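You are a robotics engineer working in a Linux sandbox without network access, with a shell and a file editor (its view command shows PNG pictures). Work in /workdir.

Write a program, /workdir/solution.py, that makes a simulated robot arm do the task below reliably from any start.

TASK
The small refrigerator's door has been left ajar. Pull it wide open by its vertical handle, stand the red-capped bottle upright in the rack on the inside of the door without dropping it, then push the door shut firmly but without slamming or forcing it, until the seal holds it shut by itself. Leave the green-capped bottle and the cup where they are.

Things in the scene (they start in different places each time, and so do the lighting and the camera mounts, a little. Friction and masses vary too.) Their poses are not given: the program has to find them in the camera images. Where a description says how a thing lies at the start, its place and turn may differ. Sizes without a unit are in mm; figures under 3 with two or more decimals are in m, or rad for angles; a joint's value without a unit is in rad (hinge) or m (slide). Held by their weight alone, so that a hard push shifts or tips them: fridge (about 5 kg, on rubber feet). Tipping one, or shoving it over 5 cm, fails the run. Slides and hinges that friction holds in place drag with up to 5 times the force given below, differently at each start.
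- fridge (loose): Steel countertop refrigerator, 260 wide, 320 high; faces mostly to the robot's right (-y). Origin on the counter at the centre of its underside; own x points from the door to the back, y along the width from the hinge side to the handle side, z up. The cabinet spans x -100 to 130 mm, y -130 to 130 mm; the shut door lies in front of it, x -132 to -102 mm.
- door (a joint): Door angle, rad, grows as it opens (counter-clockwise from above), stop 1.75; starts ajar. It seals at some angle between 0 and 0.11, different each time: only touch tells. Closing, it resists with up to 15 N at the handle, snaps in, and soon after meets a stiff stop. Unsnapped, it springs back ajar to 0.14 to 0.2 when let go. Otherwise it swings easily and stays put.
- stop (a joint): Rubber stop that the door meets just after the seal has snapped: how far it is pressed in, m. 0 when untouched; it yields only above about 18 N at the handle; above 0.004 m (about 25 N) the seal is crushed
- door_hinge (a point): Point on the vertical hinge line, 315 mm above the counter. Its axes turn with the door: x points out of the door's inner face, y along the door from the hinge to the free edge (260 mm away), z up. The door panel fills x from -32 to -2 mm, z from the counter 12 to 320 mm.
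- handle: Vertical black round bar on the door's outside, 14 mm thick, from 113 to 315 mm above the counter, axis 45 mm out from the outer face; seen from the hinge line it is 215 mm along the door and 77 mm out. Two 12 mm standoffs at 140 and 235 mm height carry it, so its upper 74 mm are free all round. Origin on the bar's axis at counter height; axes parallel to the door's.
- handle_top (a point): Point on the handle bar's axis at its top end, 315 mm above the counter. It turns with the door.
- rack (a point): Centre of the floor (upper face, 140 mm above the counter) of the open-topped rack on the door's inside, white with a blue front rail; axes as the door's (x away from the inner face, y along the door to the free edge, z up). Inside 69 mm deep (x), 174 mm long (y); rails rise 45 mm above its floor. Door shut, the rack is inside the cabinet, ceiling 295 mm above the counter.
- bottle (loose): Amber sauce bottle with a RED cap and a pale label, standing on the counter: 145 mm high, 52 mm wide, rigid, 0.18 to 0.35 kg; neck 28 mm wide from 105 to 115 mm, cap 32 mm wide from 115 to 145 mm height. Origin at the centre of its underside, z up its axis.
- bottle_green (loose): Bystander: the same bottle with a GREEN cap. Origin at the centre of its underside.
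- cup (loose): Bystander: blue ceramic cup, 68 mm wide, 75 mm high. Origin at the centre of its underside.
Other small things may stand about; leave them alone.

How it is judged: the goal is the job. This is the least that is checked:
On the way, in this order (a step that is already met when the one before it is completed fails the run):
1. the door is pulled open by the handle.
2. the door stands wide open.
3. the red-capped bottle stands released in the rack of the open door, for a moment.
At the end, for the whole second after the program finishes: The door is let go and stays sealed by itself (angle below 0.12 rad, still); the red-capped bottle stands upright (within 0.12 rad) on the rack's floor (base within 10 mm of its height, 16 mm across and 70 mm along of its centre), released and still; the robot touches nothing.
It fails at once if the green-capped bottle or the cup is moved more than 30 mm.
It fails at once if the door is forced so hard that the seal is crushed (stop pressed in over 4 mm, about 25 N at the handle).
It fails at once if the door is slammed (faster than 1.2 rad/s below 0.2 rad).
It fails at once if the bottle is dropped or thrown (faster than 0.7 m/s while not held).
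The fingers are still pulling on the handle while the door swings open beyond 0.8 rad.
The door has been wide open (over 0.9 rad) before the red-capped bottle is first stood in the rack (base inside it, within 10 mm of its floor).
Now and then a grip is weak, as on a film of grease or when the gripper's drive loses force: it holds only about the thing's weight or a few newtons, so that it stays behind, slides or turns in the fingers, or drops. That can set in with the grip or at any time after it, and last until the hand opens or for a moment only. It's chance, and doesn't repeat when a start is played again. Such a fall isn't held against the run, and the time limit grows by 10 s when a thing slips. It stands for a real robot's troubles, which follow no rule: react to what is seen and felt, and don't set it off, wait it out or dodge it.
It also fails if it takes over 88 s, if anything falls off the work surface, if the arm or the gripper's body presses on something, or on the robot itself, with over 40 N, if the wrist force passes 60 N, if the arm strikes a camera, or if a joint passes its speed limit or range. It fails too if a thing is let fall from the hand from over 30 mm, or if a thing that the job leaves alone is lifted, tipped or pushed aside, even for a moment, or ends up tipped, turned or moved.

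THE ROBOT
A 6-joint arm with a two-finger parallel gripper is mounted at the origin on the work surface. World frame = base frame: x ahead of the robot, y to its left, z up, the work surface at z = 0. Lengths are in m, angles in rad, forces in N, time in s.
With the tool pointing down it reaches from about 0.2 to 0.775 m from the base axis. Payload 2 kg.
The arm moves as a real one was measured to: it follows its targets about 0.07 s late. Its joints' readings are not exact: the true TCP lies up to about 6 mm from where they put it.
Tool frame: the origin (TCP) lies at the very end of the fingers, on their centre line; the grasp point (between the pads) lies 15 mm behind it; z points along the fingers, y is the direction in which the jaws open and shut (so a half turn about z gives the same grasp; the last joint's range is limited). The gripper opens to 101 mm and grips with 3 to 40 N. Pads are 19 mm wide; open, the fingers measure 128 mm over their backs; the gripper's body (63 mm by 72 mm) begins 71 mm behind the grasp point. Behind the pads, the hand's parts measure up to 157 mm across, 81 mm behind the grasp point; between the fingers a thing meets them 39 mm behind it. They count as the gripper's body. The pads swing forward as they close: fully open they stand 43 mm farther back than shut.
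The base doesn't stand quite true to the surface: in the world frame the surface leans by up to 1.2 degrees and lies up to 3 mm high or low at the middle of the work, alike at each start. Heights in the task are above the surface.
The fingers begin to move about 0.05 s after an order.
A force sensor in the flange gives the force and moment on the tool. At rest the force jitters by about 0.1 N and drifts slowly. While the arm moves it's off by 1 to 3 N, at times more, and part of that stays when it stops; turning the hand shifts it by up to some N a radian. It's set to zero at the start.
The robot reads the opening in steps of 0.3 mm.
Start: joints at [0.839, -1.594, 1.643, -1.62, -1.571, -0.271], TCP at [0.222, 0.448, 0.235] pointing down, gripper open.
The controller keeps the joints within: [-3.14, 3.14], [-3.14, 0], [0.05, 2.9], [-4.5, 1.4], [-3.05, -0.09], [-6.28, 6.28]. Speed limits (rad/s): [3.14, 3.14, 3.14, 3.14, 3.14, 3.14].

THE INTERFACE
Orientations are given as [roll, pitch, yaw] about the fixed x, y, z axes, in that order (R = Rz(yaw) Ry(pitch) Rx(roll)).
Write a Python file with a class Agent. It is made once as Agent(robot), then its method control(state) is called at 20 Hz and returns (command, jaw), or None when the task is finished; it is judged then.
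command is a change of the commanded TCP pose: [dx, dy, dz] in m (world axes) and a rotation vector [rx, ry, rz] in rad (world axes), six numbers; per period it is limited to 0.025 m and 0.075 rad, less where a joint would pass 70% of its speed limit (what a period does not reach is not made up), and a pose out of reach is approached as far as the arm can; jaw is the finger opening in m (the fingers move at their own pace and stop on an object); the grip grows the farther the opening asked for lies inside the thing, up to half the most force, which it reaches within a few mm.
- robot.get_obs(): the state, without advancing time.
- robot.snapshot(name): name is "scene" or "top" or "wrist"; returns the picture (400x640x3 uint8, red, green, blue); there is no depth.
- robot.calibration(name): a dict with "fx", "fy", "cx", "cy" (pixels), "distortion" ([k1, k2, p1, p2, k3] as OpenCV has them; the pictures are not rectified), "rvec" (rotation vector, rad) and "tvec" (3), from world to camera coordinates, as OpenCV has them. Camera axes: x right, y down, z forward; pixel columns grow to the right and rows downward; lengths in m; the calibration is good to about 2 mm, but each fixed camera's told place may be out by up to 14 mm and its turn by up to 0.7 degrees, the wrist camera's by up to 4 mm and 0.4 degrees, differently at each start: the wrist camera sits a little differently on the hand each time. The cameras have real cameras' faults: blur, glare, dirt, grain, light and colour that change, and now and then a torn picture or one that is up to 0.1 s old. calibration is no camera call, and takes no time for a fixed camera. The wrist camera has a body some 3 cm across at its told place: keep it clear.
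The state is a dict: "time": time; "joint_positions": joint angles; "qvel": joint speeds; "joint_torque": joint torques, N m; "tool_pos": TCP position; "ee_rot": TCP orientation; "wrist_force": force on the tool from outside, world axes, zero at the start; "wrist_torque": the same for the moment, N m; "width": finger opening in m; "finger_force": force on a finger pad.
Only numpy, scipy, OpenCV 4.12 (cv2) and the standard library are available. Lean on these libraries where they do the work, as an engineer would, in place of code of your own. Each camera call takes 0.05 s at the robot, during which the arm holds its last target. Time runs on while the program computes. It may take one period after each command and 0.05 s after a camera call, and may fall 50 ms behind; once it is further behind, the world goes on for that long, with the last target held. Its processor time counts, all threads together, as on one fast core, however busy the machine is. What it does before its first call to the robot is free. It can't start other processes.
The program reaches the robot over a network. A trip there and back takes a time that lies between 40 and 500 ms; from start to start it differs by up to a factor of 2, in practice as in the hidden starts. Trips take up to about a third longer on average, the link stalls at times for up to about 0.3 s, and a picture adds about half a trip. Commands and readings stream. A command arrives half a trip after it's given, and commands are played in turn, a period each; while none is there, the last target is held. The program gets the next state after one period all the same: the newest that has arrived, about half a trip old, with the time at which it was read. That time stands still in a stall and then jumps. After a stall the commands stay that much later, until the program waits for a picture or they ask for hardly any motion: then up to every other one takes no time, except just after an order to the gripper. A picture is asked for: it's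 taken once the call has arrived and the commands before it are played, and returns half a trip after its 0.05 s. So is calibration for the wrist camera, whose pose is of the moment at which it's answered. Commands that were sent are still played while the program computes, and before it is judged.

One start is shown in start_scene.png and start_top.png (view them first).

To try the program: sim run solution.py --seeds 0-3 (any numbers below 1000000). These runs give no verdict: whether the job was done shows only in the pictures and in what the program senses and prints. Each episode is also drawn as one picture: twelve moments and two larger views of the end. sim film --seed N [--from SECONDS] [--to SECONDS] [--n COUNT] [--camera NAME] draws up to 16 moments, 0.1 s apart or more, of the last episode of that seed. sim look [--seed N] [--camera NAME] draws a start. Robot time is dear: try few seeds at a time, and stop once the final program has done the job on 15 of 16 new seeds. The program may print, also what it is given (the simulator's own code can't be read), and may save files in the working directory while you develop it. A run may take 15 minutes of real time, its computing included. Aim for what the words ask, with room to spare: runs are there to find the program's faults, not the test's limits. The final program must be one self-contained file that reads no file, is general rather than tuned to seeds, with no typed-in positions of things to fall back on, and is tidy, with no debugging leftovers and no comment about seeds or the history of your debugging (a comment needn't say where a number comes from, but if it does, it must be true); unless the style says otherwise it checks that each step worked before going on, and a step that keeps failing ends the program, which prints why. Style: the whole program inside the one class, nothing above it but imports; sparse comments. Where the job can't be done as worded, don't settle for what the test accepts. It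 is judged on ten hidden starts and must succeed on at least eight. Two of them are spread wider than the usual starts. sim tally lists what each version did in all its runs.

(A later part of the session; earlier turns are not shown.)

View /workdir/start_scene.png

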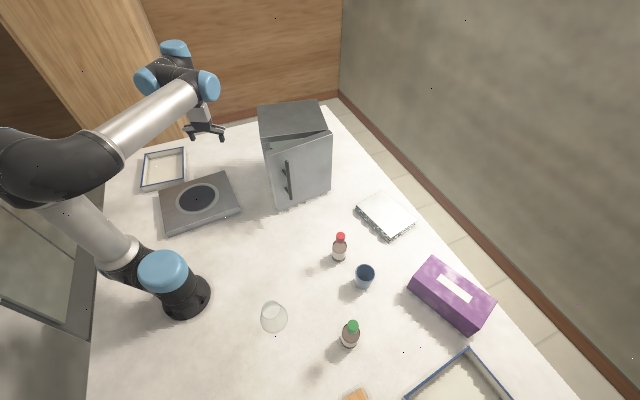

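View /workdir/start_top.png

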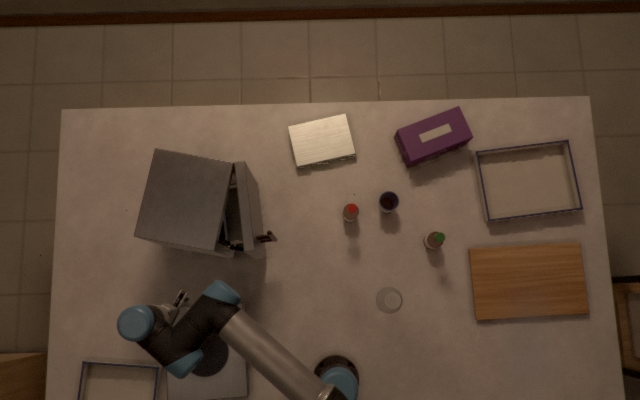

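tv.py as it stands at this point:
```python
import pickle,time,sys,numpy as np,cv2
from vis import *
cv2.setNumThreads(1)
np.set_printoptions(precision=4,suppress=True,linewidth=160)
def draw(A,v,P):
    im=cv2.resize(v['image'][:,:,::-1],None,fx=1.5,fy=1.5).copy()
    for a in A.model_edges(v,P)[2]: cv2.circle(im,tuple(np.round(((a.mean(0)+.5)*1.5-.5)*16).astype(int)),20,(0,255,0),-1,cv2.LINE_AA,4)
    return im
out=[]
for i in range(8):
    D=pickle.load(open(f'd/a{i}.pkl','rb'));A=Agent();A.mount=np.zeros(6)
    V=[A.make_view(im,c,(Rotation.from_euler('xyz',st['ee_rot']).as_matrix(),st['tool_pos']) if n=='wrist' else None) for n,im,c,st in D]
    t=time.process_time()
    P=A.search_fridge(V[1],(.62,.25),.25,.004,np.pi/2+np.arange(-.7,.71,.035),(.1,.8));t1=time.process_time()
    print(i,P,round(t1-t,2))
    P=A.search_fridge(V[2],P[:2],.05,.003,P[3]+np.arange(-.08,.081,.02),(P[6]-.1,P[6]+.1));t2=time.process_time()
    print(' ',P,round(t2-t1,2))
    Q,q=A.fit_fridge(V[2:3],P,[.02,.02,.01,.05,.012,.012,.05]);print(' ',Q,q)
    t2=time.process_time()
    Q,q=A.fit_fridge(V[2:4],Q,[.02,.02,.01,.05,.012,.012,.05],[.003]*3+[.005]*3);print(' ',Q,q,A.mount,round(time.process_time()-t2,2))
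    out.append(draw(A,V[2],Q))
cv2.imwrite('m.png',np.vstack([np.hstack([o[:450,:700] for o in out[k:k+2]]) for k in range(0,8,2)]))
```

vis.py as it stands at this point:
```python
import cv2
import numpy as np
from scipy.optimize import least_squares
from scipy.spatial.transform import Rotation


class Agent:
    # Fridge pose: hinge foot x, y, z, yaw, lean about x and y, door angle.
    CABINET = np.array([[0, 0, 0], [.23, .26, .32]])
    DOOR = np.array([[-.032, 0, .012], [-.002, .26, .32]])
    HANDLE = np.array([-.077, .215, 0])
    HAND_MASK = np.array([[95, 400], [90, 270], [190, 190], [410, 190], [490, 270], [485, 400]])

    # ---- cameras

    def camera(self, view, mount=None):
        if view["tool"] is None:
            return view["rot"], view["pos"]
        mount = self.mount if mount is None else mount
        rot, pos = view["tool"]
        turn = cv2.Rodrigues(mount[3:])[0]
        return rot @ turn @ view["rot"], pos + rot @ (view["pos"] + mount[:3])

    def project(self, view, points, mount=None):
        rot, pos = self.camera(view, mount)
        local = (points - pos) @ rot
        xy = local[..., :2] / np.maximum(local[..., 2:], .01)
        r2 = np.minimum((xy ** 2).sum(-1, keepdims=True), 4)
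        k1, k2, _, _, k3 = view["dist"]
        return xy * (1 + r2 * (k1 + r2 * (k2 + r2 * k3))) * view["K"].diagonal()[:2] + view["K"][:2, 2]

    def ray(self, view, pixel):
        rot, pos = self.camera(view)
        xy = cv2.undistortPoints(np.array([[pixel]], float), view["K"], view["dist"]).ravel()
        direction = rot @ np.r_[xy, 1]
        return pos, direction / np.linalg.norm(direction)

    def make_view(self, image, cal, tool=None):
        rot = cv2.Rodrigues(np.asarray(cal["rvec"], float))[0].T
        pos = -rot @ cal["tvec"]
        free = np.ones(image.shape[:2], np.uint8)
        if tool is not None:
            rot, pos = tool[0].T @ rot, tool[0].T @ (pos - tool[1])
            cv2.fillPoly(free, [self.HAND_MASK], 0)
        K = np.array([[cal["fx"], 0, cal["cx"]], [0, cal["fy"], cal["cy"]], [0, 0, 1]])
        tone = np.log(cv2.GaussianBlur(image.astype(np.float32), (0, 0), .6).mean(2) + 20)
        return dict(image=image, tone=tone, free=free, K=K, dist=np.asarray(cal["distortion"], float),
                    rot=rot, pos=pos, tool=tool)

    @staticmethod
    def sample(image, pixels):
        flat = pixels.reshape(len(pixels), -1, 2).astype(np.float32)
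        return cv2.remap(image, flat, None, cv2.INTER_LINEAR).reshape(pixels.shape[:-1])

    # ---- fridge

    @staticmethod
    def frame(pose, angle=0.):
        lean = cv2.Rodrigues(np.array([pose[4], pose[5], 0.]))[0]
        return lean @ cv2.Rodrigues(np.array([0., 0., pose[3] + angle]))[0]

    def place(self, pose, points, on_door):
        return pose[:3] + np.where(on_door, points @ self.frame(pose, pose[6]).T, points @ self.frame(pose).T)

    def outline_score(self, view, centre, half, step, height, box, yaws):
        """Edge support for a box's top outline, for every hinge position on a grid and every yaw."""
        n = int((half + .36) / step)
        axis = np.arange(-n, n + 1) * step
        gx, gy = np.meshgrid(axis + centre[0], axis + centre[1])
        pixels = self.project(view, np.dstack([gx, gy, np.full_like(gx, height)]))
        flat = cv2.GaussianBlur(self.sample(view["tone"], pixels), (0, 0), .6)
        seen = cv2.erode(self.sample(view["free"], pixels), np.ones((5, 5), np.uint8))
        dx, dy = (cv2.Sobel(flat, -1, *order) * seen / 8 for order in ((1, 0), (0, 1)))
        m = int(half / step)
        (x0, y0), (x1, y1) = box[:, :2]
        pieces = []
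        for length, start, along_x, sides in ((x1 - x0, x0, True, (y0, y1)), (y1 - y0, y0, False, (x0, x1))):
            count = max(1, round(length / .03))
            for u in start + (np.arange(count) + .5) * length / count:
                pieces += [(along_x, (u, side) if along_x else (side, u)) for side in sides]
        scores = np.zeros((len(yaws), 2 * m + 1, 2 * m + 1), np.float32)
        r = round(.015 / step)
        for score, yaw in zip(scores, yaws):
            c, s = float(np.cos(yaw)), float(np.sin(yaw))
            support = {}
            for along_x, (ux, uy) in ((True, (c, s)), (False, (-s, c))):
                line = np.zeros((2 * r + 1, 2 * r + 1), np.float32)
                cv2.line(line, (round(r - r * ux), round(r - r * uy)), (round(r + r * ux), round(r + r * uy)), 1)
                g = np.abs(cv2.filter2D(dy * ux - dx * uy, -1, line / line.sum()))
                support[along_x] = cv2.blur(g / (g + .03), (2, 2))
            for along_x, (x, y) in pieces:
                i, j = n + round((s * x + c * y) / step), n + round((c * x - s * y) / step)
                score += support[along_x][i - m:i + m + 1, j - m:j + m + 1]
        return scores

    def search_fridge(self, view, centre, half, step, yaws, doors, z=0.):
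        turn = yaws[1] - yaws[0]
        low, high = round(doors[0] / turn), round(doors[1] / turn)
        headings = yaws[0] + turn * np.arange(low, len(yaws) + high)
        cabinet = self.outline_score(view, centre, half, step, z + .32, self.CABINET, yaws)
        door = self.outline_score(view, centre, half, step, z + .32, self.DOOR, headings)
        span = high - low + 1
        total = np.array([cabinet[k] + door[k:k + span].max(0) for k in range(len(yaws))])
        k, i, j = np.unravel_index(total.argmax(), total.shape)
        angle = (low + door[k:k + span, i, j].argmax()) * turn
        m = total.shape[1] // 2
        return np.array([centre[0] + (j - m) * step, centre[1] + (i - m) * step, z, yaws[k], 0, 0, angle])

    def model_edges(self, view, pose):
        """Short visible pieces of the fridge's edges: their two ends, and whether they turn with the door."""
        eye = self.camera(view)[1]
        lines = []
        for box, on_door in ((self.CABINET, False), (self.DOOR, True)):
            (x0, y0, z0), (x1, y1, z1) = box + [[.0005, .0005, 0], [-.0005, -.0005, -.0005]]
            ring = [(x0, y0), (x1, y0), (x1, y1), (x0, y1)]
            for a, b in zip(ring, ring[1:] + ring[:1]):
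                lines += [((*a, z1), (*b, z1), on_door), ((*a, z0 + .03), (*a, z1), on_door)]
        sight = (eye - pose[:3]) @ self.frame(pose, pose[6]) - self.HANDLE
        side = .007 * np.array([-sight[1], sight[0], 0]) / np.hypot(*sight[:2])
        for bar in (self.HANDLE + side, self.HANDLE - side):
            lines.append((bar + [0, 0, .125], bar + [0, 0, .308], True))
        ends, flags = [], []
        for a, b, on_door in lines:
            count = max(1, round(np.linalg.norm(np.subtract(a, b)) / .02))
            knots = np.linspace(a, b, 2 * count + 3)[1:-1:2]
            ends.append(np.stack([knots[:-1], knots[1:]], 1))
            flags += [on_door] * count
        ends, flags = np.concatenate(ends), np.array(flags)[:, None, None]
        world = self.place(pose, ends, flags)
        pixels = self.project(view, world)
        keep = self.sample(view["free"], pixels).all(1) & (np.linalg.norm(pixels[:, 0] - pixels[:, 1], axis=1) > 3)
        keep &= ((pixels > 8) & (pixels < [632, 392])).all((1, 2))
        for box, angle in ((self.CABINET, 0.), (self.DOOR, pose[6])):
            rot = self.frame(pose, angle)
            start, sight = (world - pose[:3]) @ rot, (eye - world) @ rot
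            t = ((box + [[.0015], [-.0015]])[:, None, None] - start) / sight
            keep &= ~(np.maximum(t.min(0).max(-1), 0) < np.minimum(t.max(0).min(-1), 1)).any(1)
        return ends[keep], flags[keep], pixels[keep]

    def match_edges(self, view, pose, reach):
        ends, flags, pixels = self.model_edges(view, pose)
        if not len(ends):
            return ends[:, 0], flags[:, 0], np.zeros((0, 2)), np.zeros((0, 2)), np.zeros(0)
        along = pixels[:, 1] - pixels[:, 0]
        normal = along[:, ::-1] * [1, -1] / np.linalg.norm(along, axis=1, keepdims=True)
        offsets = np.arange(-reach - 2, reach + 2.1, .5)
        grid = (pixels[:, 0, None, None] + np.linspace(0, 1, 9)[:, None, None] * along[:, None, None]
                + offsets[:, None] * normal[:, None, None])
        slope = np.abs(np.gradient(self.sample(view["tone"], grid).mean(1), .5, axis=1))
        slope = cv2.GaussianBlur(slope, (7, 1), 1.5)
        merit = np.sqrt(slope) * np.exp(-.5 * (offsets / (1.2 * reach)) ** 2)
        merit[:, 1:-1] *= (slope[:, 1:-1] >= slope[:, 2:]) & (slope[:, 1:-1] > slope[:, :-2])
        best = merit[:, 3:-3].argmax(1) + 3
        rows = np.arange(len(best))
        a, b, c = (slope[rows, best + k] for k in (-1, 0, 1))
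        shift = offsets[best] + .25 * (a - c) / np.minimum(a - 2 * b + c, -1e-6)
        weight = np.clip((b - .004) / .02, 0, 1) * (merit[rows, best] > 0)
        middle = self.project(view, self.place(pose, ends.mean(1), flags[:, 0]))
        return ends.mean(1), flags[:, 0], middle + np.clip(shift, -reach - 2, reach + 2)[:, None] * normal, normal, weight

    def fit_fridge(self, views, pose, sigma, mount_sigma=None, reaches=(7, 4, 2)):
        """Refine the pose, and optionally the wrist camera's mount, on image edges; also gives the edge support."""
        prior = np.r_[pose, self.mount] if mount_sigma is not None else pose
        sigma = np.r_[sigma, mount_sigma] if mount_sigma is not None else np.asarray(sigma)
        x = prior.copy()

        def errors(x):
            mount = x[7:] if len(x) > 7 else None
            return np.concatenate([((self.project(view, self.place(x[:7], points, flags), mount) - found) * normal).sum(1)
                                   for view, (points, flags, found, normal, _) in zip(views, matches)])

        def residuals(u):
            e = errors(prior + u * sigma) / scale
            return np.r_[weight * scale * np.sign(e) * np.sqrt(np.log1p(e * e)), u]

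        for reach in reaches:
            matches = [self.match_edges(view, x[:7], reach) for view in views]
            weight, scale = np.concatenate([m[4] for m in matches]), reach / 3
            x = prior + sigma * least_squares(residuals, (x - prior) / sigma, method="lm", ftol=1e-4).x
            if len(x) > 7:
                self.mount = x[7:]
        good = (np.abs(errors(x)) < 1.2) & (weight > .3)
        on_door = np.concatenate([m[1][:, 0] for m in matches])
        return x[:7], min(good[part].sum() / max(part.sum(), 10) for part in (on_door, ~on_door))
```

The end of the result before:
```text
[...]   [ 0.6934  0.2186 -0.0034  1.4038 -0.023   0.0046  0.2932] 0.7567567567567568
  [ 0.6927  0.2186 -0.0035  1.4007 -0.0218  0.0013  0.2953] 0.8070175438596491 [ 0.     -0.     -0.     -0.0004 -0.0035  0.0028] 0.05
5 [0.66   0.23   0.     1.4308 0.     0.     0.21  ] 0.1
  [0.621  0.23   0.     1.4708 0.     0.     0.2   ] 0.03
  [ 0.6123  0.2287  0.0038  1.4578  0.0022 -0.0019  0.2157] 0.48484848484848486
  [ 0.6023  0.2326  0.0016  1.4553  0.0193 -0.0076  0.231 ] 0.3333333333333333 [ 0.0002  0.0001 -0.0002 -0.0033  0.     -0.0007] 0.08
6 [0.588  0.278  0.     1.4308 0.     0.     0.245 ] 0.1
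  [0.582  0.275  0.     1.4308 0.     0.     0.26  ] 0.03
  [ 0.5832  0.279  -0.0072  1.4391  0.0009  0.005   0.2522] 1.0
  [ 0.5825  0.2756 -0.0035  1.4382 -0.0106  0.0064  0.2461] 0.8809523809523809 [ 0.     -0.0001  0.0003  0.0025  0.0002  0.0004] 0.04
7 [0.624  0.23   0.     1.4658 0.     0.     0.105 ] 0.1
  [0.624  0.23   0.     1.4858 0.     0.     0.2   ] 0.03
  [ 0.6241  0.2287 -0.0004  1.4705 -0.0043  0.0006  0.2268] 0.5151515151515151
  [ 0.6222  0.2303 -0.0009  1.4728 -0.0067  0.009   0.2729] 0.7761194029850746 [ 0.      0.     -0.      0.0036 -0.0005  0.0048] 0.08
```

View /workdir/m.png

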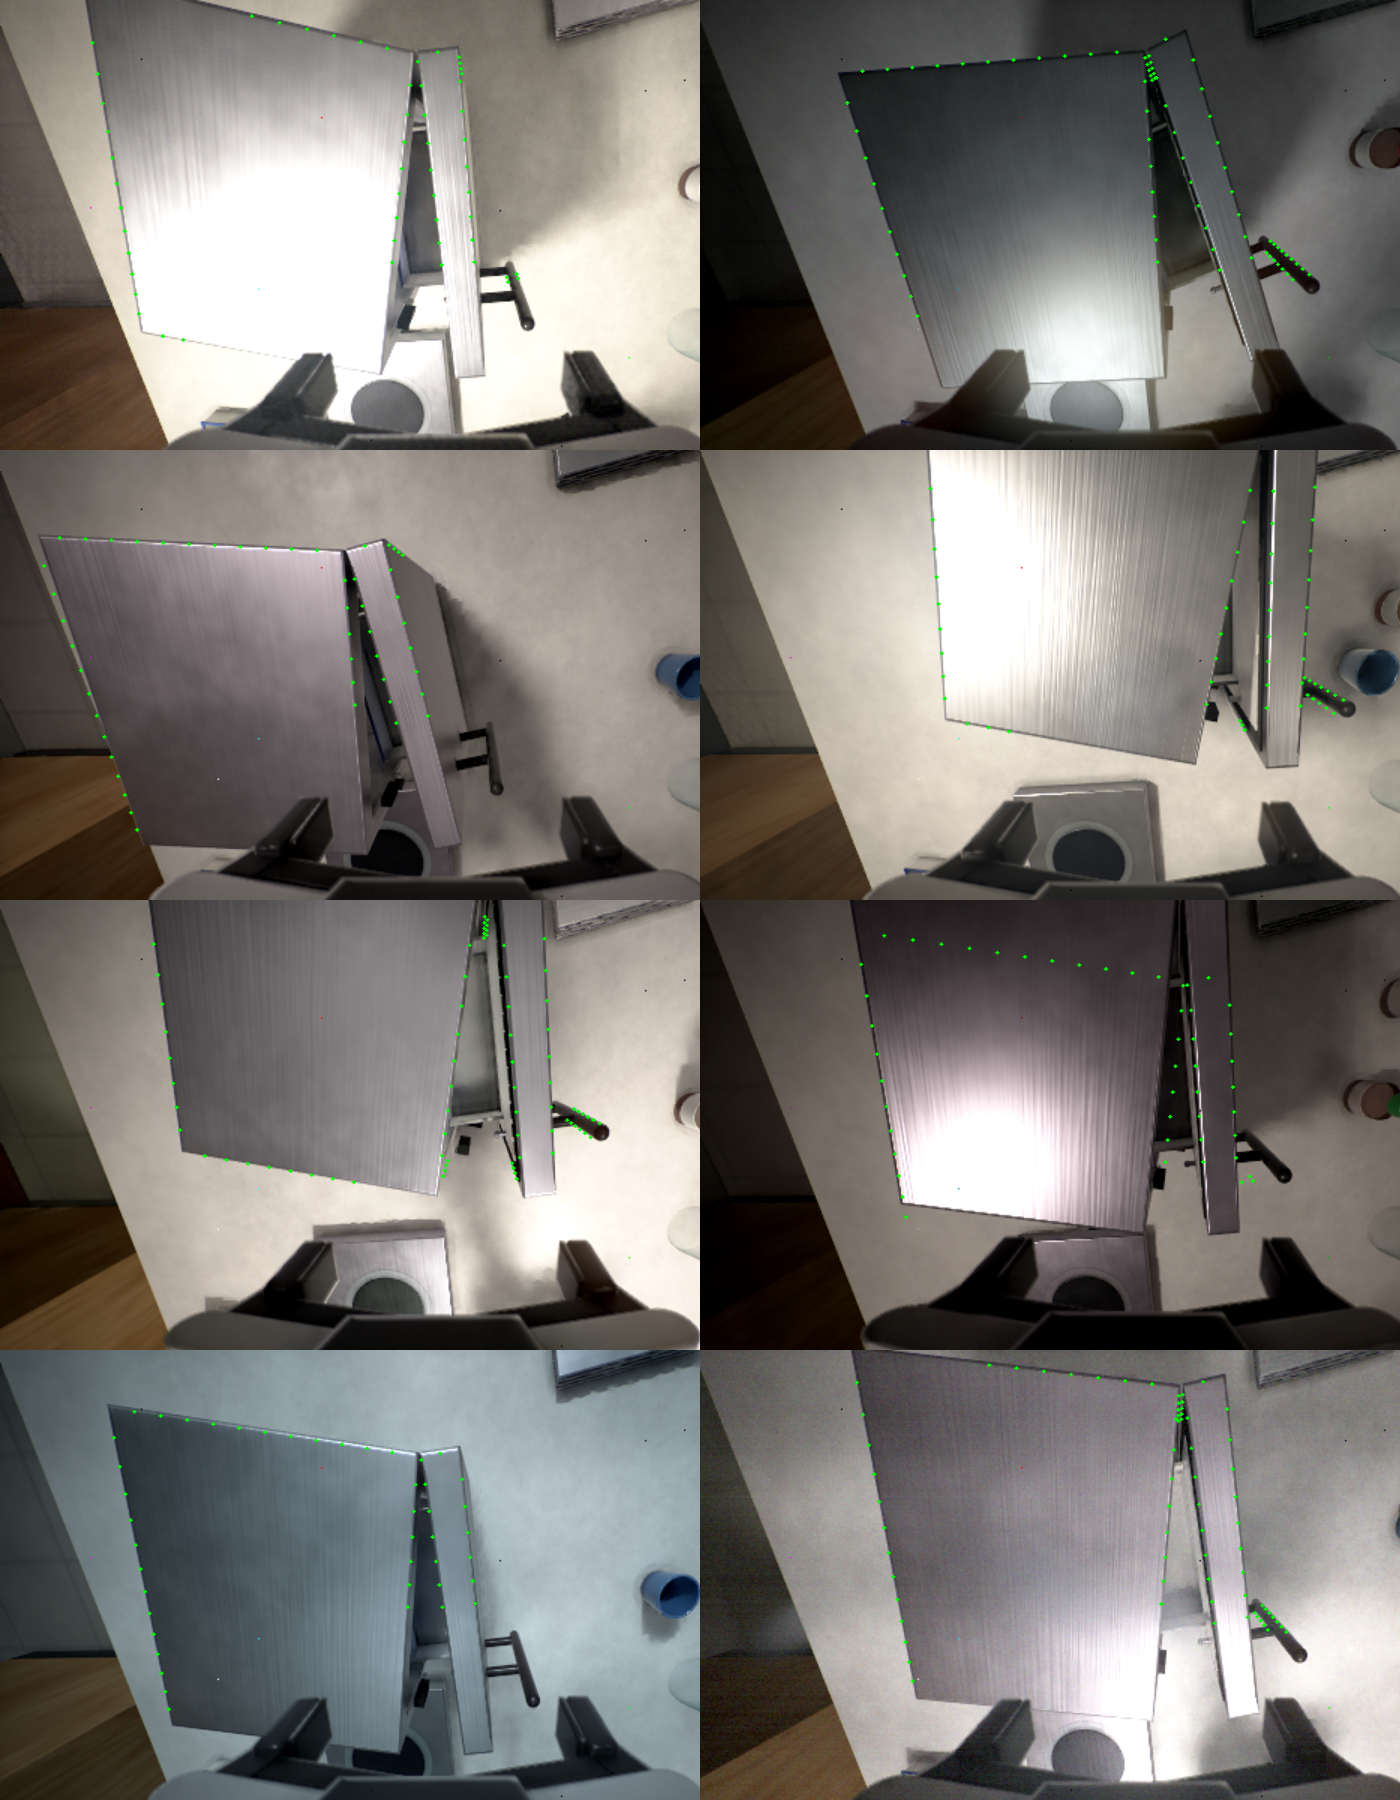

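```bash
cd /workdir; cat >> vis.py <<'E'

    # ---- bottles

    @staticmethod
    def cap_blobs(view, colour):
        r, g, b = cv2.split(cv2.GaussianBlur(cv2.medianBlur(view["image"], 3).astype(np.float32), (0, 0), .6))
        excess = np.minimum(r - 2 * g + b, r - 2 * b + g) if colour == "red" else 1.5 * np.minimum(g - r, g - b)
        purity = excess / (r + g + b + 30)
        count, labels, stats, _ = cv2.connectedComponentsWithStats((purity > .1).astype(np.uint8))
        blobs = []
        for k in np.flatnonzero(stats[1:, 4] >= 12) + 1:
            x, y, w, h, _ = stats[k]
            patch = purity[y:y + h, x:x + w] * (labels[y:y + h, x:x + w] == k)
            level = np.percentile(patch[patch > 0], 85)
            rows, cols = np.nonzero(patch > .5 * level)
            blobs.append(dict(level=level, pixels=np.c_[cols + x, rows + y]))
        return blobs
E
cat > tb.py <<'E'
import pickle,time,sys,numpy as np,cv2
from vis import *
np.set_printoptions(precision=3,suppress=True,linewidth=160)
for i in range(8):
    D=pickle.load(open(f'd/a{i}.pkl','rb'));A=Agent();A.mount=np.zeros(6)
    V=[A.make_view(im,c,(Rotation.from_euler('xyz',st['ee_rot']).as_matrix(),st['tool_pos']) if n=='wrist' else None) for n,im,c,st in D]
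    P=A.search_fridge(V[1],(.62,.25),.25,.004,np.pi/2+np.arange(-.7,.71,.035),(.1,.8))
    print(i,P)
    for col in('red','green'):
      for k in (0,1,2,4):
        v=V[k];o=[]
        for b in A.cap_blobs(v,col):
            p,d=A.ray(v,b['pixels'].mean(0));w=p+d*(.13-p[2])/d[2];q=(w-P[:3])@A.frame(P)
            o.append('%s L%.2f n%d r%.3f a%.2f'%(w[:2],b['level'],len(b['pixels']),np.hypot(*q[:2]),np.arctan2(-q[0],q[1])))
        print('  ',col,k,o[:6],len(o))
    if i==3:
        for px in [(294,120),(353,112),(360,152),(302,162)]:
            p,d=A.ray(V[1],px);w=p+d*(.02-p[2])/d[2];q=(w-P[:3])@A.frame(P);print('book',w,np.hypot(*q[:2]),np.arctan2(-q[0],q[1]))
E
python3 tb.py
```

```text
0 [0.628 0.278 0.    1.326 0.    0.    0.28 ]
   red 0 ['[ 0.637 -0.233] L0.32 n82 r0.511 a1.83'] 1
   red 1 ['[ 0.642 -0.237] L0.34 n78 r0.516 a1.84'] 1
   red 2 ['[ 0.64  -0.236] L0.51 n547 r0.514 a1.84'] 1
   red 4 ['[ 0.635 -0.228] L0.33 n518 r0.506 a1.83'] 1
   green 0 ['[ 0.509 -0.133] L0.22 n78 r0.428 a1.53'] 1
   green 1 ['[ 0.517 -0.139] L0.29 n61 r0.431 a1.56'] 1
   green 2 ['[ 0.513 -0.142] L0.32 n350 r0.436 a1.55'] 1
   green 4 ['[ 0.506 -0.131] L0.24 n324 r0.427 a1.53'] 1
1 [0.612 0.274 0.    1.606 0.    0.    0.315]
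   red 0 ['[ 0.564 -0.081] L0.30 n73 r0.358 a1.40'] 1
   red 1 ['[ 0.547 -0.063] L0.34 n73 r0.343 a1.35'] 1
   red 2 ['[ 0.562 -0.082] L0.52 n344 r0.360 a1.40', '[ 0.462 -0.204] L0.17 n65 r0.501 a1.23', '[ 0.443 -0.292] L0.30 n144 r0.591 a1.25', '[0.439 0.114] L0.14 n19 r0.236 a0.71', '[0.404 0.067] L0.17 n232 r0.293 a0.75', '[0.263 0.951] L0.16 n1405 r0.762 a-1.13'] 10
   red 4 ['[ 0.427 -0.083] L0.15 n268 r0.402 a1.06', '[ 0.417 -0.056] L0.11 n14 r0.383 a1.00', '[ 0.437 -0.051] L0.11 n16 r0.369 a1.04', '[ 0.158 -0.047] L0.14 n13 r0.556 a0.58', '[ 0.129 -0.035] L0.14 n86 r0.574 a0.53', '[ 0.429 -0.035] L0.12 n15 r0.359 a1.00'] 9
   green 0 ['[ 0.438 -0.328] L0.24 n106 r0.627 a1.25'] 1
   green 1 ['[ 0.418 -0.31 ] L0.24 n78 r0.615 a1.22'] 1
   green 2 ['[ 0.437 -0.338] L0.67 n365 r0.637 a1.26'] 1
   green 4 ['[ 0.432 -0.331] L0.36 n560 r0.631 a1.25', '[-0.238  0.171] L0.13 n20 r0.856 a0.09'] 2
2 [0.588 0.322 0.    1.501 0.    0.    0.245]
   red 0 ['[0.207 0.775] L0.11 n36 r0.592 a-0.80', '[0.134 0.746] L0.12 n14 r0.621 a-0.68', '[0.264 0.67 ] L0.18 n27 r0.476 a-0.75', '[ 0.531 -0.283] L0.26 n111 r0.608 a1.55'] 4
   red 1 ['[ 0.533 -0.305] L0.37 n76 r0.630 a1.55', '[0.168 0.549] L0.19 n180 r0.477 a-0.43'] 2
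   red 2 ['[ 0.597 -0.194] L0.16 n145 r0.516 a1.66', '[ 0.538 -0.294] L0.61 n459 r0.618 a1.56', '[ 0.551 -0.172] L0.18 n32 r0.496 a1.57', '[-0.156  1.21 ] L0.15 n39 r1.158 a-0.80', '[-0.258  1.248] L0.16 n283 r1.254 a-0.76', '[-0.306  1.217] L0.14 n44 r1.265 a-0.72'] 7
   red 4 ['[ 0.532 -0.287] L0.46 n480 r0.612 a1.55', '[0.411 0.068] L0.14 n802 r0.310 a1.03', '[0.466 0.088] L0.11 n14 r0.264 a1.16', '[-0.259  0.306] L0.14 n323 r0.847 a0.09'] 4
   green 0 ['[ 0.598 -0.218] L0.11 n31 r0.540 a1.66'] 1
   green 1 ['[ 0.598 -0.241] L0.30 n59 r0.564 a1.66'] 1
   green 2 ['[ 0.601 -0.229] L0.44 n498 r0.551 a1.67'] 1
   green 4 ['[ 0.595 -0.222] L0.35 n439 r0.544 a1.65'] 1
3 [0.696 0.174 0.    1.361 0.    0.    0.245]
   red 0 ['[-0.247  0.639] L0.17 n391 r1.051 a-0.25', '[ 0.544 -0.108] L0.20 n82 r0.320 a1.29', '[-0.113  0.141] L0.15 n58 r0.809 a0.25', '[ 0.07  -0.088] L0.16 n31 r0.679 a0.61'] 4
   red 1 ['[ 0.565 -0.121] L0.38 n73 r0.323 a1.36'] 1
   red 2 ['[ 0.551 -0.126] L0.40 n378 r0.334 a1.33', '[ 0.435 -0.241] L0.12 n66 r0.490 a1.22'] 2
   red 4 ['[ 0.551 -0.122] L0.22 n87 r0.330 a1.32'] 1
   green 0 ['[ 0.422 -0.252] L0.21 n78 r0.506 a1.21'] 1
   green 1 ['[ 0.439 -0.269] L0.33 n60 r0.512 a1.26'] 1
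   green 2 ['[ 0.429 -0.279] L0.32 n347 r0.526 a1.25'] 1
   green 4 ['[ 0.421 -0.263] L0.25 n439 r0.517 a1.22'] 1
book [0.883 0.14  0.02 ] 0.1903164267163126 -3.1122622354952076
book [ 0.917 -0.069  0.02 ] 0.32899673038737937 2.5191723733618607
book [ 0.771 -0.094  0.02 ] 0.27846736486556706 2.0527058886116407
book [0.731 0.109 0.02 ] 0.07389787943776649 2.270756828145992
4 [0.684 0.222 0.    1.361 0.    0.    0.28 ]
   red 0 ['[ 0.456 -0.134] L0.31 n97 r0.423 a1.21'] 1
   red 1 ['[ 0.59  -0.195] L0.19 n105 r0.428 a1.56', '[ 0.457 -0.132] L0.32 n91 r0.421 a1.21', '[0.277 0.481] L0.19 n22 r0.482 a-0.36', '[0.232 0.447] L0.21 n214 r0.505 a-0.25', '[ 0.273 -0.885] L0.12 n33 r1.181 a1.43', '[0.234 0.555] L0.12 n36 r0.560 a-0.43'] 8
   red 2 ['[ 0.472 -0.143] L0.44 n323 r0.422 a1.25', '[0.477 0.105] L0.12 n13 r0.238 a0.73', '[0.46  0.057] L0.15 n43 r0.279 a0.84', '[0.384 0.928] L0.32 n412 r0.767 a-0.96', '[0.269 0.99 ] L0.14 n24 r0.873 a-0.87', '[0.196 0.025] L0.25 n241 r0.526 a0.59'] 9
   red 4 ['[ 0.902 -0.241] L0.23 n1757 r0.512 a2.22', '[ 0.461 -0.137] L0.41 n320 r0.423 a1.23', '[ 0.129 -0.106] L0.21 n631 r0.644 a0.74', '[ 0.915 -0.107] L0.13 n43 r0.402 a2.39', '[ 0.419 -0.096] L0.15 n78 r0.414 a1.09', '[ 0.169 -0.097] L0.15 n13 r0.606 a0.76'] 10
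   green 0 ['[ 0.405 -0.276] L0.22 n91 r0.571 a1.27'] 1
   green 1 [] 0
   green 2 ['[ 0.422 -0.289] L0.36 n328 r0.574 a1.31'] 1
   green 4 ['[ 0.41  -0.285] L0.30 n445 r0.576 a1.28'] 1
5 [0.66  0.23  0.    1.431 0.    0.    0.21 ]
   red 0 ['[ 0.627 -0.113] L0.33 n72 r0.345 a1.61'] 1
   red 1 ['[ 0.623 -0.117] L0.33 n71 r0.349 a1.60'] 1
   red 2 ['[ 0.632 -0.117] L0.61 n480 r0.348 a1.63', '[ 0.628 -0.075] L0.11 n18 r0.307 a1.61', '[ 0.514 -0.064] L0.24 n15 r0.328 a1.25', '[0.061 0.982] L0.25 n11947 r0.961 a-0.76', '[-0.132 -0.713] L0.12 n36 r1.232 a1.01', '[-0.191 -0.722] L0.12 n107 r1.277 a0.98'] 8
   red 4 ['[ 0.619 -0.114] L0.50 n405 r0.346 a1.59', '[0.425 0.021] L0.12 n121 r0.315 a0.87', '[0.392 0.027] L0.13 n61 r0.337 a0.79', '[0.465 0.048] L0.11 n24 r0.267 a0.89', '[0.101 0.075] L0.11 n12 r0.580 a0.41', '[-0.19   0.239] L0.13 n30 r0.850 a0.13'] 6
   green 0 ['[-0.344  0.674] L0.16 n14 r1.098 a-0.28', '[ 0.487 -0.077] L0.25 n65 r0.353 a1.20'] 2
   green 1 ['[ 0.485 -0.08 ] L0.26 n71 r0.357 a1.20'] 1
   green 2 ['[ 0.492 -0.084] L0.41 n308 r0.356 a1.22'] 1
   green 4 ['[ 0.48 -0.08] L0.27 n325 r0.358 a1.18'] 1
6 [0.588 0.278 0.    1.431 0.    0.    0.245]
   red 0 ['[ 0.41  -0.207] L0.26 n102 r0.517 a1.36'] 1
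   red 1 ['[ 0.425 -0.219] L0.43 n76 r0.524 a1.39', '[0.111 0.557] L0.13 n38 r0.553 a-0.39'] 2
   red 2 ['[ 0.423 -0.225] L0.40 n315 r0.529 a1.39'] 1
   red 4 ['[ 0.413 -0.213] L0.38 n369 r0.521 a1.37', '[ 0.412 -0.09 ] L0.14 n27 r0.408 a1.27'] 2
   green 0 ['[ 0.579 -0.17 ] L0.12 n40 r0.449 a1.69'] 1
   green 1 ['[ 0.592 -0.184] L0.28 n59 r0.462 a1.72'] 1
   green 2 ['[ 0.59  -0.184] L0.32 n445 r0.462 a1.71'] 1
   green 4 ['[ 0.581 -0.176] L0.18 n425 r0.454 a1.69'] 1
7 [0.624 0.23  0.    1.466 0.    0.    0.105]
   red 0 ['[ 0.647 -0.282] L0.33 n112 r0.513 a1.72'] 1
   red 1 ['[ 0.636 -0.302] L0.37 n92 r0.532 a1.70', '[0.042 0.044] L0.14 n24 r0.611 a0.41'] 2
   red 2 ['[ 0.644 -0.302] L0.52 n572 r0.532 a1.71', '[ 0.621 -0.263] L0.14 n41 r0.493 a1.67'] 2
   red 4 ['[ 0.637 -0.291] L0.43 n629 r0.522 a1.70', '[0.301 0.253] L0.18 n12 r0.323 a0.03', '[0.509 0.271] L0.20 n13 r0.123 a-0.24', '[0.19  0.289] L0.12 n16 r0.438 a-0.03'] 4
   green 0 ['[ 0.383 -0.246] L0.25 n87 r0.533 a1.21'] 1
   green 1 ['[ 0.375 -0.269] L0.19 n60 r0.557 a1.21'] 1
   green 2 ['[ 0.38  -0.274] L0.33 n296 r0.560 a1.22', '[-0.077  0.52 ] L0.16 n13 r0.758 a-0.29', '[-0.113  0.599] L0.20 n26 r0.825 a-0.36', '[-0.168  0.851] L0.18 n17 r1.006 a-0.56', '[-0.163  0.59 ] L0.21 n10 r0.866 a-0.32', '[-0.209  0.726] L0.28 n16 r0.969 a-0.43'] 21
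   green 4 ['[ 0.368 -0.26 ] L0.22 n426 r0.553 a1.19', '[-0.046  0.033] L0.22 n15 r0.698 a0.39', '[-0.03   0.049] L0.14 n20 r0.679 a0.37', '[0.02  0.135] L0.25 n16 r0.611 a0.26', '[0.004 0.165] L0.18 n23 r0.623 a0.21', '[0.767 0.202] L0.24 n11 r0.145 a3.05'] 14
```

```bash
cd /workdir; python3 - <<'E'
s=open('vis.py').read()
s=s[:s.index('    # ---- bottles')]
head=s[:s.index('    # ---- cameras')]; vis=s[s.index('    # ---- cameras'):]
head=head.replace("    HAND_MASK = np.array([[95, 400], [90, 270], [190, 190], [410, 190], [490, 270], [485, 400]])\n",
"""    RACK = np.array([.034, .13, .14])
    GRIP_HEIGHT = .116
    OVER_FRIDGE = .35
    DT = .05

    class Failure(Exception):
        pass
""")
vis=vis.replace("def make_view(self, image, cal, tool=None):","def make_view(self, image, cal, tool=None, width=0.):")
vis=vis.replace("""            cv2.fillPoly(free, [self.HAND_MASK], 0)
""","""            tips, half = 196 + 26 * (width / .1) ** 2, 55 + 900 * width
            hand = [(90, 400), (245 - half, 270), (300 - half, tips), (300 + half, tips), (345 + half, 270), (490, 400)]
            cv2.fillPoly(free, [np.int32(hand)], 0)
""")
main='''    def __init__(self, robot):
        cv2.setNumThreads(1)
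        self.robot = robot
        self.mount = np.zeros(6)
        self.jaw = .101
        self.steps = self.job()

    def control(self, state):
        self.state = state
        try:
            return next(self.steps, None)
        except self.Failure as why:
            print(f"Gave up at {state['time']:.1f} s: {why}")
            return None

    def job(self):
        self.rot, self.pos = self.tool()
        self.survey()
        yield from self.measure_fridge()
        yield from self.open_door()
        yield from self.pick_bottle()
        yield from self.place_bottle()
        yield from self.shut_door()
        print(f"Done at {self.state['time']:.1f} s")

    # ---- steps

    def survey(self):
        self.cal = {name: self.robot.calibration(name) for name in ("top", "scene")}
        start = self.robot.get_obs()["time"]
        self.cal["wrist"], self.cal_tool = self.robot.calibration("wrist"), self.tool()
        top, scene = self.look("top"), self.look("scene")
        self.trip = (self.state["time"] - start) / 4
        self.fridge = self.search_fridge(top, (.6, .25), .28, .004, np.pi / 2 + np.arange(-.8, .81, .035), (.1, .8))
        self.bottle = self.triangulate_cap(top, scene, "red")
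        self.green = self.triangulate_cap(top, scene, "green")
        print(self.trip, self.fridge, self.bottle, self.green)

    def measure_fridge(self):
        yield from self.move(self.pos * [1, 1, 0] + [0, 0, self.OVER_FRIDGE + .02], self.rot, speed=.4)
        views = []
        for eye, heading in (((-.07, .22, .65), (1, 0, 0)), ((-.1, .3, .63), (0, -1, 0))):
            yield from self.aim(self.on_cabinet(eye), self.on_cabinet((.07, .13, .32)), self.frame(self.fridge) @ heading)
            views.append(self.look("wrist"))
            if len(views) == 1:
                pose = self.search_fridge(views[0], self.fridge[:2], .05, .003,
                                          self.fridge[3] + np.arange(-.12, .121, .02), (.1, .8))
                self.fridge, support = self.fit_fridge(views, pose, [.02, .02, .01, .05, .012, .012, .05])
                print(pose, self.fridge, support)
        self.fridge, support = self.fit_fridge(views, self.fridge, [.02, .02, .01, .05, .012, .012, .05],
                                               [.003] * 3 + [.005] * 3)
        print(self.fridge, support, self.mount)
        self.views = views

    def open_door(self):
        self.jaw = .044
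        grip = self.HANDLE + [0, 0, .283]
        yield from self.move(*self.at_door(grip + [0, .03, .065], -np.pi / 2))
        yield from self.settle()
        self.views.append(self.look("wrist"))
        self.mount[:] = self.mount
        self.fridge, support = self.fit_fridge(self.views[-1:], self.fridge, [.003, .003, .002, .003, .002, .002, .01], reaches=(4, 2))
        print(self.fridge, support)
        yield from self.move(*self.at_door(grip + [0, 0, .045], -np.pi / 2))
        yield from self.move(*self.at_door(grip, -np.pi / 2), speed=.1)
        yield from self.settle()
        yield from self.set_jaw(.011)
        goal = self.choose_opening()
        print(goal, self.state["width"], self.state["finger_force"])
        for angle in self.ramp(self.fridge[6], goal, .5, .8):
            self.fridge[6] = angle
            yield self.command(*self.at_door(grip, -np.pi / 2))
        yield from self.settle()
        yield from self.set_jaw(.044)
        yield from self.move(*self.at_door(grip + [0, 0, .06], -np.pi / 2))
        yield from self.move(*self.at_door([.06, .22, .38], -np.pi / 2))
        yield from self.settle()
        self.fridge, support = self.fit_fridge([self.look("wrist")], self.fridge, [.004, .004, .002, .01, .002, .002, .03])
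        print(self.fridge, support)

    def choose_opening(self):
        def cost(angle):
            handle = self.on_door(self.HANDLE, angle)
            room = np.linalg.norm((self.on_door([-.017, .26, 0], angle) - self.bottle)[:2])
            return abs(angle - 1.4) + 20 * max(0, .12 - room) + 100 * max(0, np.hypot(*handle[:2]) - .73)
        return min(np.arange(1.1, 1.63, .02), key=cost)

    def choose_grip_yaw(self):
        door = np.array([self.on_door(p) for p in ([-.002, .26, 0], [-.032, .26, 0], [.07, .22, 0], self.HANDLE)])
        preferred = self.fridge[3] + self.fridge[6]

        def cost(yaw):
            rot = self.downward(yaw)
            near = np.abs((door - self.bottle) @ rot)[:, :2]
            room = np.linalg.norm(np.maximum(near - [.04, .07], 0), axis=1).min()
            room = min(room, np.linalg.norm((door - self.bottle - .081 * rot[:, 0])[:, :2], axis=1).min() - .04)
            if self.green is not None:
                near = np.abs((self.green - self.bottle) @ rot)[:2]
                room = min(room, np.linalg.norm(np.maximum(near - [.018, .055], 0)))
            return abs(yaw - preferred) + 100 * max(0, .05 - room)
        return min(preferred + np.arange(-1.6, 2.1, .1), key=cost)

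    def pick_bottle(self):
        self.jaw = .062
        rot = self.frame(self.fridge, -self.fridge[3]) @ self.downward(self.choose_grip_yaw())
        up = -rot[:, 2]
        yield from self.move(self.bottle + self.OVER_FRIDGE * up - .045 * rot[:, 0], rot)
        yield from self.settle()
        caps = self.find_caps(self.look("wrist"), "red", self.bottle, .07)
        print(caps)
        self.bottle = caps[0][1]
        yield from self.move(self.bottle + .175 * up, rot)
        yield from self.settle()
        caps = self.find_caps(self.look("wrist"), "red", self.bottle, .03)
        print(caps)
        self.bottle = caps[0][1]
        yield from self.move(self.bottle + .16 * up, rot)
        yield from self.move(self.bottle + (self.GRIP_HEIGHT - .003) * up, rot, speed=.1)
        yield from self.settle()
        yield from self.set_jaw(.015)
        self.look("wrist")
        print(self.state["width"], self.state["finger_force"])
        yield from self.move(self.pos + .21 * up, rot, speed=.2, accel=.5)

    def place_bottle(self):
        seat = self.RACK + [0, 0, self.GRIP_HEIGHT - .003]
        here = (self.pos - self.fridge[:3]) @ self.frame(self.fridge, self.fridge[6])
        if here[0] < .08:
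            yield from self.move(self.on_door([.09, max(here[1], .33), here[2]]), self.at_door(seat, 0)[1], accel=.6)
        yield from self.move(*self.at_door(seat + [.03, .02, .07], 0), accel=.6)
        yield from self.settle()
        self.fridge, support = self.fit_fridge([self.look("wrist")], self.fridge, [.003, .003, .002, .003, .002, .002, .01])
        print(self.fridge, support)
        yield from self.move(*self.at_door(seat + [0, .02, .06], 0), accel=.6)
        yield from self.move(*self.at_door(seat + [0, .02, .012], 0), speed=.08)
        yield from self.settle()
        self.look("wrist")
        yield from self.hold(4)
        rest = self.state["wrist_force"].copy()
        for height in np.arange(.012, -.012, -.006 * self.DT):
            if (self.state["wrist_force"] - rest)[2] > 3.5:
                break
            yield self.command(*self.at_door(seat + [0, .02, height], 0))
        print("touch", height)
        yield from self.hold(4)
        yield from self.set_jaw(.056)
        yield from self.move(*self.at_door([seat[0], seat[1] + .02, self.OVER_FRIDGE], 0))
        yield from self.settle()
        print(self.find_caps(self.look("wrist"), "red", self.on_door(self.RACK + [0, .02, 0]), .03, .14))

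    def shut_door(self):
        self.jaw = 0.
        push = np.array([-.0415, .24, .3])
        yield from self.move(*self.at_door(push + [-.01, 0, .045], 0))
        yield from self.move(*self.at_door(push + [-.01, 0, 0], 0), speed=.1)
        for angle in self.ramp(self.fridge[6] + .04, .25, .5, .5):
            self.fridge[6] = angle
            yield self.command(*self.at_door(push, 0))
        yield from self.settle()
        yield from self.hold(4)
        rest, peak = self.state["wrist_force"].copy(), 0.
        while self.fridge[6] > -.04:
            force = -(self.state["wrist_force"] - rest) @ self.rot[:, 0]
            peak = max(peak, force)
            if force > 18:
                break
            self.fridge[6] -= .005 * self.DT / .24
            yield self.command(*self.at_door(push, 0))
        yield from self.move(*self.at_door(push + [-.012, 0, 0], 0), speed=.05)
        yield from self.move(*self.at_door(push + [-.012, 0, .06], 0))
        yield from self.aim(self.on_cabinet((-.07, .22, .62)), self.on_cabinet((.05, .13, .32)), self.frame(self.fridge)[:, 0])
        print(self.fit_fridge([self.look("wrist")], self.fridge, [.005, .005, .002, .02, .002, .002, .05]))

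    # ---- motion

    def tool(self):
        return Rotation.from_euler("xyz", self.state["ee_rot"]).as_matrix(), np.array(self.state["tool_pos"])

    @staticmethod
    def downward(yaw):
        return Rotation.from_euler("xyz", [np.pi, 0, yaw]).as_matrix()

    def on_cabinet(self, point):
        return self.on_door(point, 0.)

    def on_door(self, point, angle=None):
        return self.fridge[:3] + self.frame(self.fridge, self.fridge[6] if angle is None else angle) @ point

    def at_door(self, point, yaw):
        return self.on_door(point), self.frame(self.fridge, self.fridge[6]) @ self.downward(yaw)

    def command(self, pos, rot):
        step = np.r_[pos - self.pos, Rotation.from_matrix(rot @ self.rot.T).as_rotvec()]
        self.pos, self.rot = pos, rot
        return step, self.jaw

    def hold(self, periods):
        for _ in range(periods):
            yield np.zeros(6), self.jaw

    def ramp(self, start, end, speed, accel):
        """Values from start to end, one per period, with a trapezoidal speed."""
        length = abs(end - start) + 1e-9
        speed = min(speed, np.sqrt(length * accel))
        count = int(np.ceil((length / speed + speed / accel) / self.DT))
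        t = (np.arange(count) + .5) * self.DT
        pace = np.minimum(speed, accel * np.minimum(t, t[::-1]))
        return start + (end - start) * np.cumsum(pace) / pace.sum()

    def move(self, pos, rot, speed=.3, accel=.9):
        start, origin = self.pos, self.rot
        turn = Rotation.from_matrix(rot @ origin.T).as_rotvec()
        length, angle = np.linalg.norm(pos - start) + 1e-6, np.linalg.norm(turn) + 1e-6
        for u in self.ramp(0, 1, min(speed / length, 1.3 / angle), min(accel / length, 4 / angle)):
            yield self.command(start + u * (pos - start), cv2.Rodrigues(u * turn)[0] @ origin)

    def settle(self):
        """Wait for the arm to come to rest; if it has stopped short, its pose becomes the commanded one."""
        still_since = None
        while True:
            yield from self.hold(1)
            if np.abs(self.state["qvel"]).max() > .02:
                still_since = None
            elif np.linalg.norm(self.state["tool_pos"] - self.pos) < .001:
                return
            elif still_since is None:
                still_since = self.state["time"]
            elif self.state["time"] - still_since > .5 + self.trip:
                print("short", self.state["tool_pos"] - self.pos)
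                self.rot, self.pos = self.tool()
                return

    def set_jaw(self, opening):
        self.jaw = opening
        start, widths = self.state["time"], {}
        while self.state["time"] - start < 2.5:
            yield from self.hold(1)
            widths[self.state["time"]] = self.state["width"]
            if self.state["time"] - start > self.trip + .3 and np.ptp(list(widths.values())[-3:]) < .0005:
                return

    def aim(self, eye, target, heading):
        """Put the wrist camera at eye, with the fingers pointing parallel to its view of target."""
        z = (target - eye) / np.linalg.norm(target - eye)
        y = np.cross(z, heading)
        y /= np.linalg.norm(y)
        rot = np.c_[np.cross(y, z), y, z]
        yield from self.move(eye - rot @ [.081, .013, -.174], rot, speed=.35)
        yield from self.settle()

'''
vis=vis.replace("    def camera(self, view",'''    def look(self, name):
        image = self.robot.snapshot(name)
        self.state = self.robot.get_obs()
        return self.make_view(image, self.cal[name], self.tool() if name == "wrist" else None, self.state["width"])

    def camera(self, view''').replace("rot, pos = tool[0].T @ rot, tool[0].T @ (pos - tool[1])","rot, pos = self.cal_tool[0].T @ rot, self.cal_tool[0].T @ (pos - self.cal_tool[1])")
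bot='''    # ---- bottles

    def at_height(self, view, pixel, height):
        eye, direction = self.ray(view, pixel)
        up = self.frame(self.fridge)[:, 2]
        return eye + direction * (height - (eye - self.fridge[:3]) @ up) / (direction @ up)

    def cap_outline(self, view, base):
        a = np.linspace(0, 2 * np.pi, 20, endpoint=False)
        rims = np.concatenate([np.c_[.016 * np.cos(a), .016 * np.sin(a), np.full(20, z)] for z in (.115, .145)])
        return cv2.convexHull(self.project(view, base + rims @ self.frame(self.fridge).T).astype(np.float32))

    def find_caps(self, view, colour, near=None, radius=None, floor=0.):
        """Upright bottles with a cap of this colour, best first: (score, base position)."""
        r, g, b = cv2.split(cv2.GaussianBlur(cv2.medianBlur(view["image"], 3).astype(np.float32), (0, 0), .6))
        excess = np.minimum(r - 2 * g + b, r - 2 * b + g) if colour == "red" else 1.5 * np.minimum(g - r, g - b)
        purity = excess / (r + g + b + 30)
        up = self.frame(self.fridge)[:, 2]
        found = []
        for level in (.06, .09, .13, .18, .24, .31, .4):
            mask = cv2.morphologyEx((purity > level).astype(np.uint8), cv2.MORPH_OPEN, np.ones((3, 3), np.uint8))
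            _, labels, stats, centres = cv2.connectedComponentsWithStats(mask)
            for k in np.flatnonzero((stats[:, 4] >= 20) & (stats[:, 4] < 4000)):
                base = self.at_height(view, centres[k], floor + .13) - .13 * up
                if np.linalg.norm(base - near) > radius if near is not None else not .2 < np.hypot(*base[:2]) < .85:
                    continue
                m = cv2.moments(self.cap_outline(view, base))
                base += base + .13 * up - self.at_height(view, (m["m10"] / m["m00"], m["m01"] / m["m00"]), floor + .13)
                model = np.zeros(mask.shape, np.uint8)
                cv2.fillConvexPoly(model, np.int32(self.cap_outline(view, base) * 16), 1, shift=4)
                inside = model > 0
                common = np.count_nonzero(labels[inside] == k)
                overlap = common / (stats[k, 4] + np.count_nonzero(inside) - common)
                if overlap > .4:
                    found.append((overlap ** 2 * np.median(purity[inside]), base, overlap))
        best = []
        for cap in sorted(found, key=lambda cap: -cap[0]):
            if all(np.linalg.norm(cap[1] - other[1]) > .03 for other in best):
                best.append(cap)
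        return best

    def triangulate_cap(self, top, scene, colour):
        above, aside = self.find_caps(top, colour), self.find_caps(scene, colour)
        pairs = [(a[0] + b[0], (a[1] + b[1]) / 2) for a in above for b in aside if np.linalg.norm(a[1] - b[1]) < .06]
        return max(pairs or above + aside, key=lambda cap: cap[0], default=(0, None))[1]
'''
open('solution.py','w').write(head+main+vis+bot)
E
cat > wrap.txt <<'E'


import pickle
np.set_printoptions(precision=4, suppress=True, linewidth=200)
Base = Agent
class Agent(Base):
    def __init__(s, robot):
        super().__init__(robot); s.log = []; s.shots = []
    def look(s, name):
        v = super().look(name)
        s.shots.append((name, s.state['time'], {k: x for k, x in v.items() if k != 'tone'}, getattr(s, 'fridge', np.zeros(7)).copy(), s.mount.copy()))
        return v
    def control(s, st):
        try:
            r = super().control(st)
        except Exception:
            import traceback; traceback.print_exc(); r = None
        g = s.steps; names = []
        while g is not None and g.gi_frame is not None:
            names.append(g.gi_code.co_name); g = g.gi_yieldfrom
        s.log.append((st, s.pos.copy(), s.rot.copy(), s.jaw, s.fridge.copy(), '/'.join(names[1:])))
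        if r is None or st['time'] > 86 and len(s.log) % 20 == 0:
            pickle.dump((s.log, s.shots), open('d/run_%d.pkl' % (abs(hash(tuple(s.cal['top']['tvec']))) % 100000), 'wb'))
        return r
E
cat > dev.sh <<'E'
#!/bin/bash
# usage: dev.sh first last
cd /workdir; cat ${SRC:-solution.py} wrap.txt > dev.py
for s in "$@"; do sim run dev.py --seeds $s | grep -v '^1 run'; f=$(ls -t d/run_* 2>/dev/null| head -1); [ -n "$f" ] && mv $f d/r$s.pkl; done
E
chmod +x dev.sh; ./dev.sh 0
```

```text
seed 0: ran (54.53 s, 0.5 s of it while the program computed)
  peaks (forces smoothed over 0.04 s; joint_speed as a share of its limit): {'wrist_N': 21.56, 'joint_speed': 0.55}
  printed:
    0.089575 [0.628  0.278  0.     1.3308 0.     0.     0.28  ] [ 0.6378 -0.2352  0.    ] [ 0.5135 -0.1364  0.    ]
    [0.622  0.275  0.     1.4108 0.     0.     0.22  ] [ 0.6257  0.2749 -0.0062  1.405  -0.0035 -0.0039  0.245 ] 0.6875
    [ 0.6254  0.2751 -0.0036  1.39   -0.0127 -0.0076  0.2637] 0.5565217391304348 [0.0025 0.0007 0.0002 0.0011 0.0011 0.0011]
    [ 0.6207  0.276  -0.0011  1.3882 -0.0132 -0.0072  0.2721] 0.8636363636363636
    1.4000000000000004 0.01276 17.764543890953064
    short [-0.0003 -0.0012 -0.0007]
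    short [0.0003 0.0012 0.0008]
    [ 0.6202  0.2736 -0.0013  1.3852 -0.0135 -0.0068  1.4086] 0.7631578947368421
    [(np.float64(0.2102118769669143), array([ 0.6343, -0.2367,  0.0056]), np.float64(0.9585492227979274))]
    [(np.float64(0.15643970614441635), array([ 0.6333, -0.2342,  0.0056]), np.float64(0.8722466960352423))]
    0.031262 18.891471326351166
    [ 0.618   0.2773 -0.0006  1.3846 -0.0146 -0.0062  1.4126] 0.6571428571428571
    touch -0.001799999999999996
    [(np.float64(0.17197185663150147), array([0.5363, 0.1512, 0.1408]), np.float64(0.8347010550996483))]
    (array([ 0.6244,  0.2814, -0.0001,  1.3975, -0.0149, -0.006 , -0.016 ]), np.float64(0.6333333333333333))
    Done at 53.1 s
seed 0 drawn, picture: /workdir/pics/film_10_0.png
```

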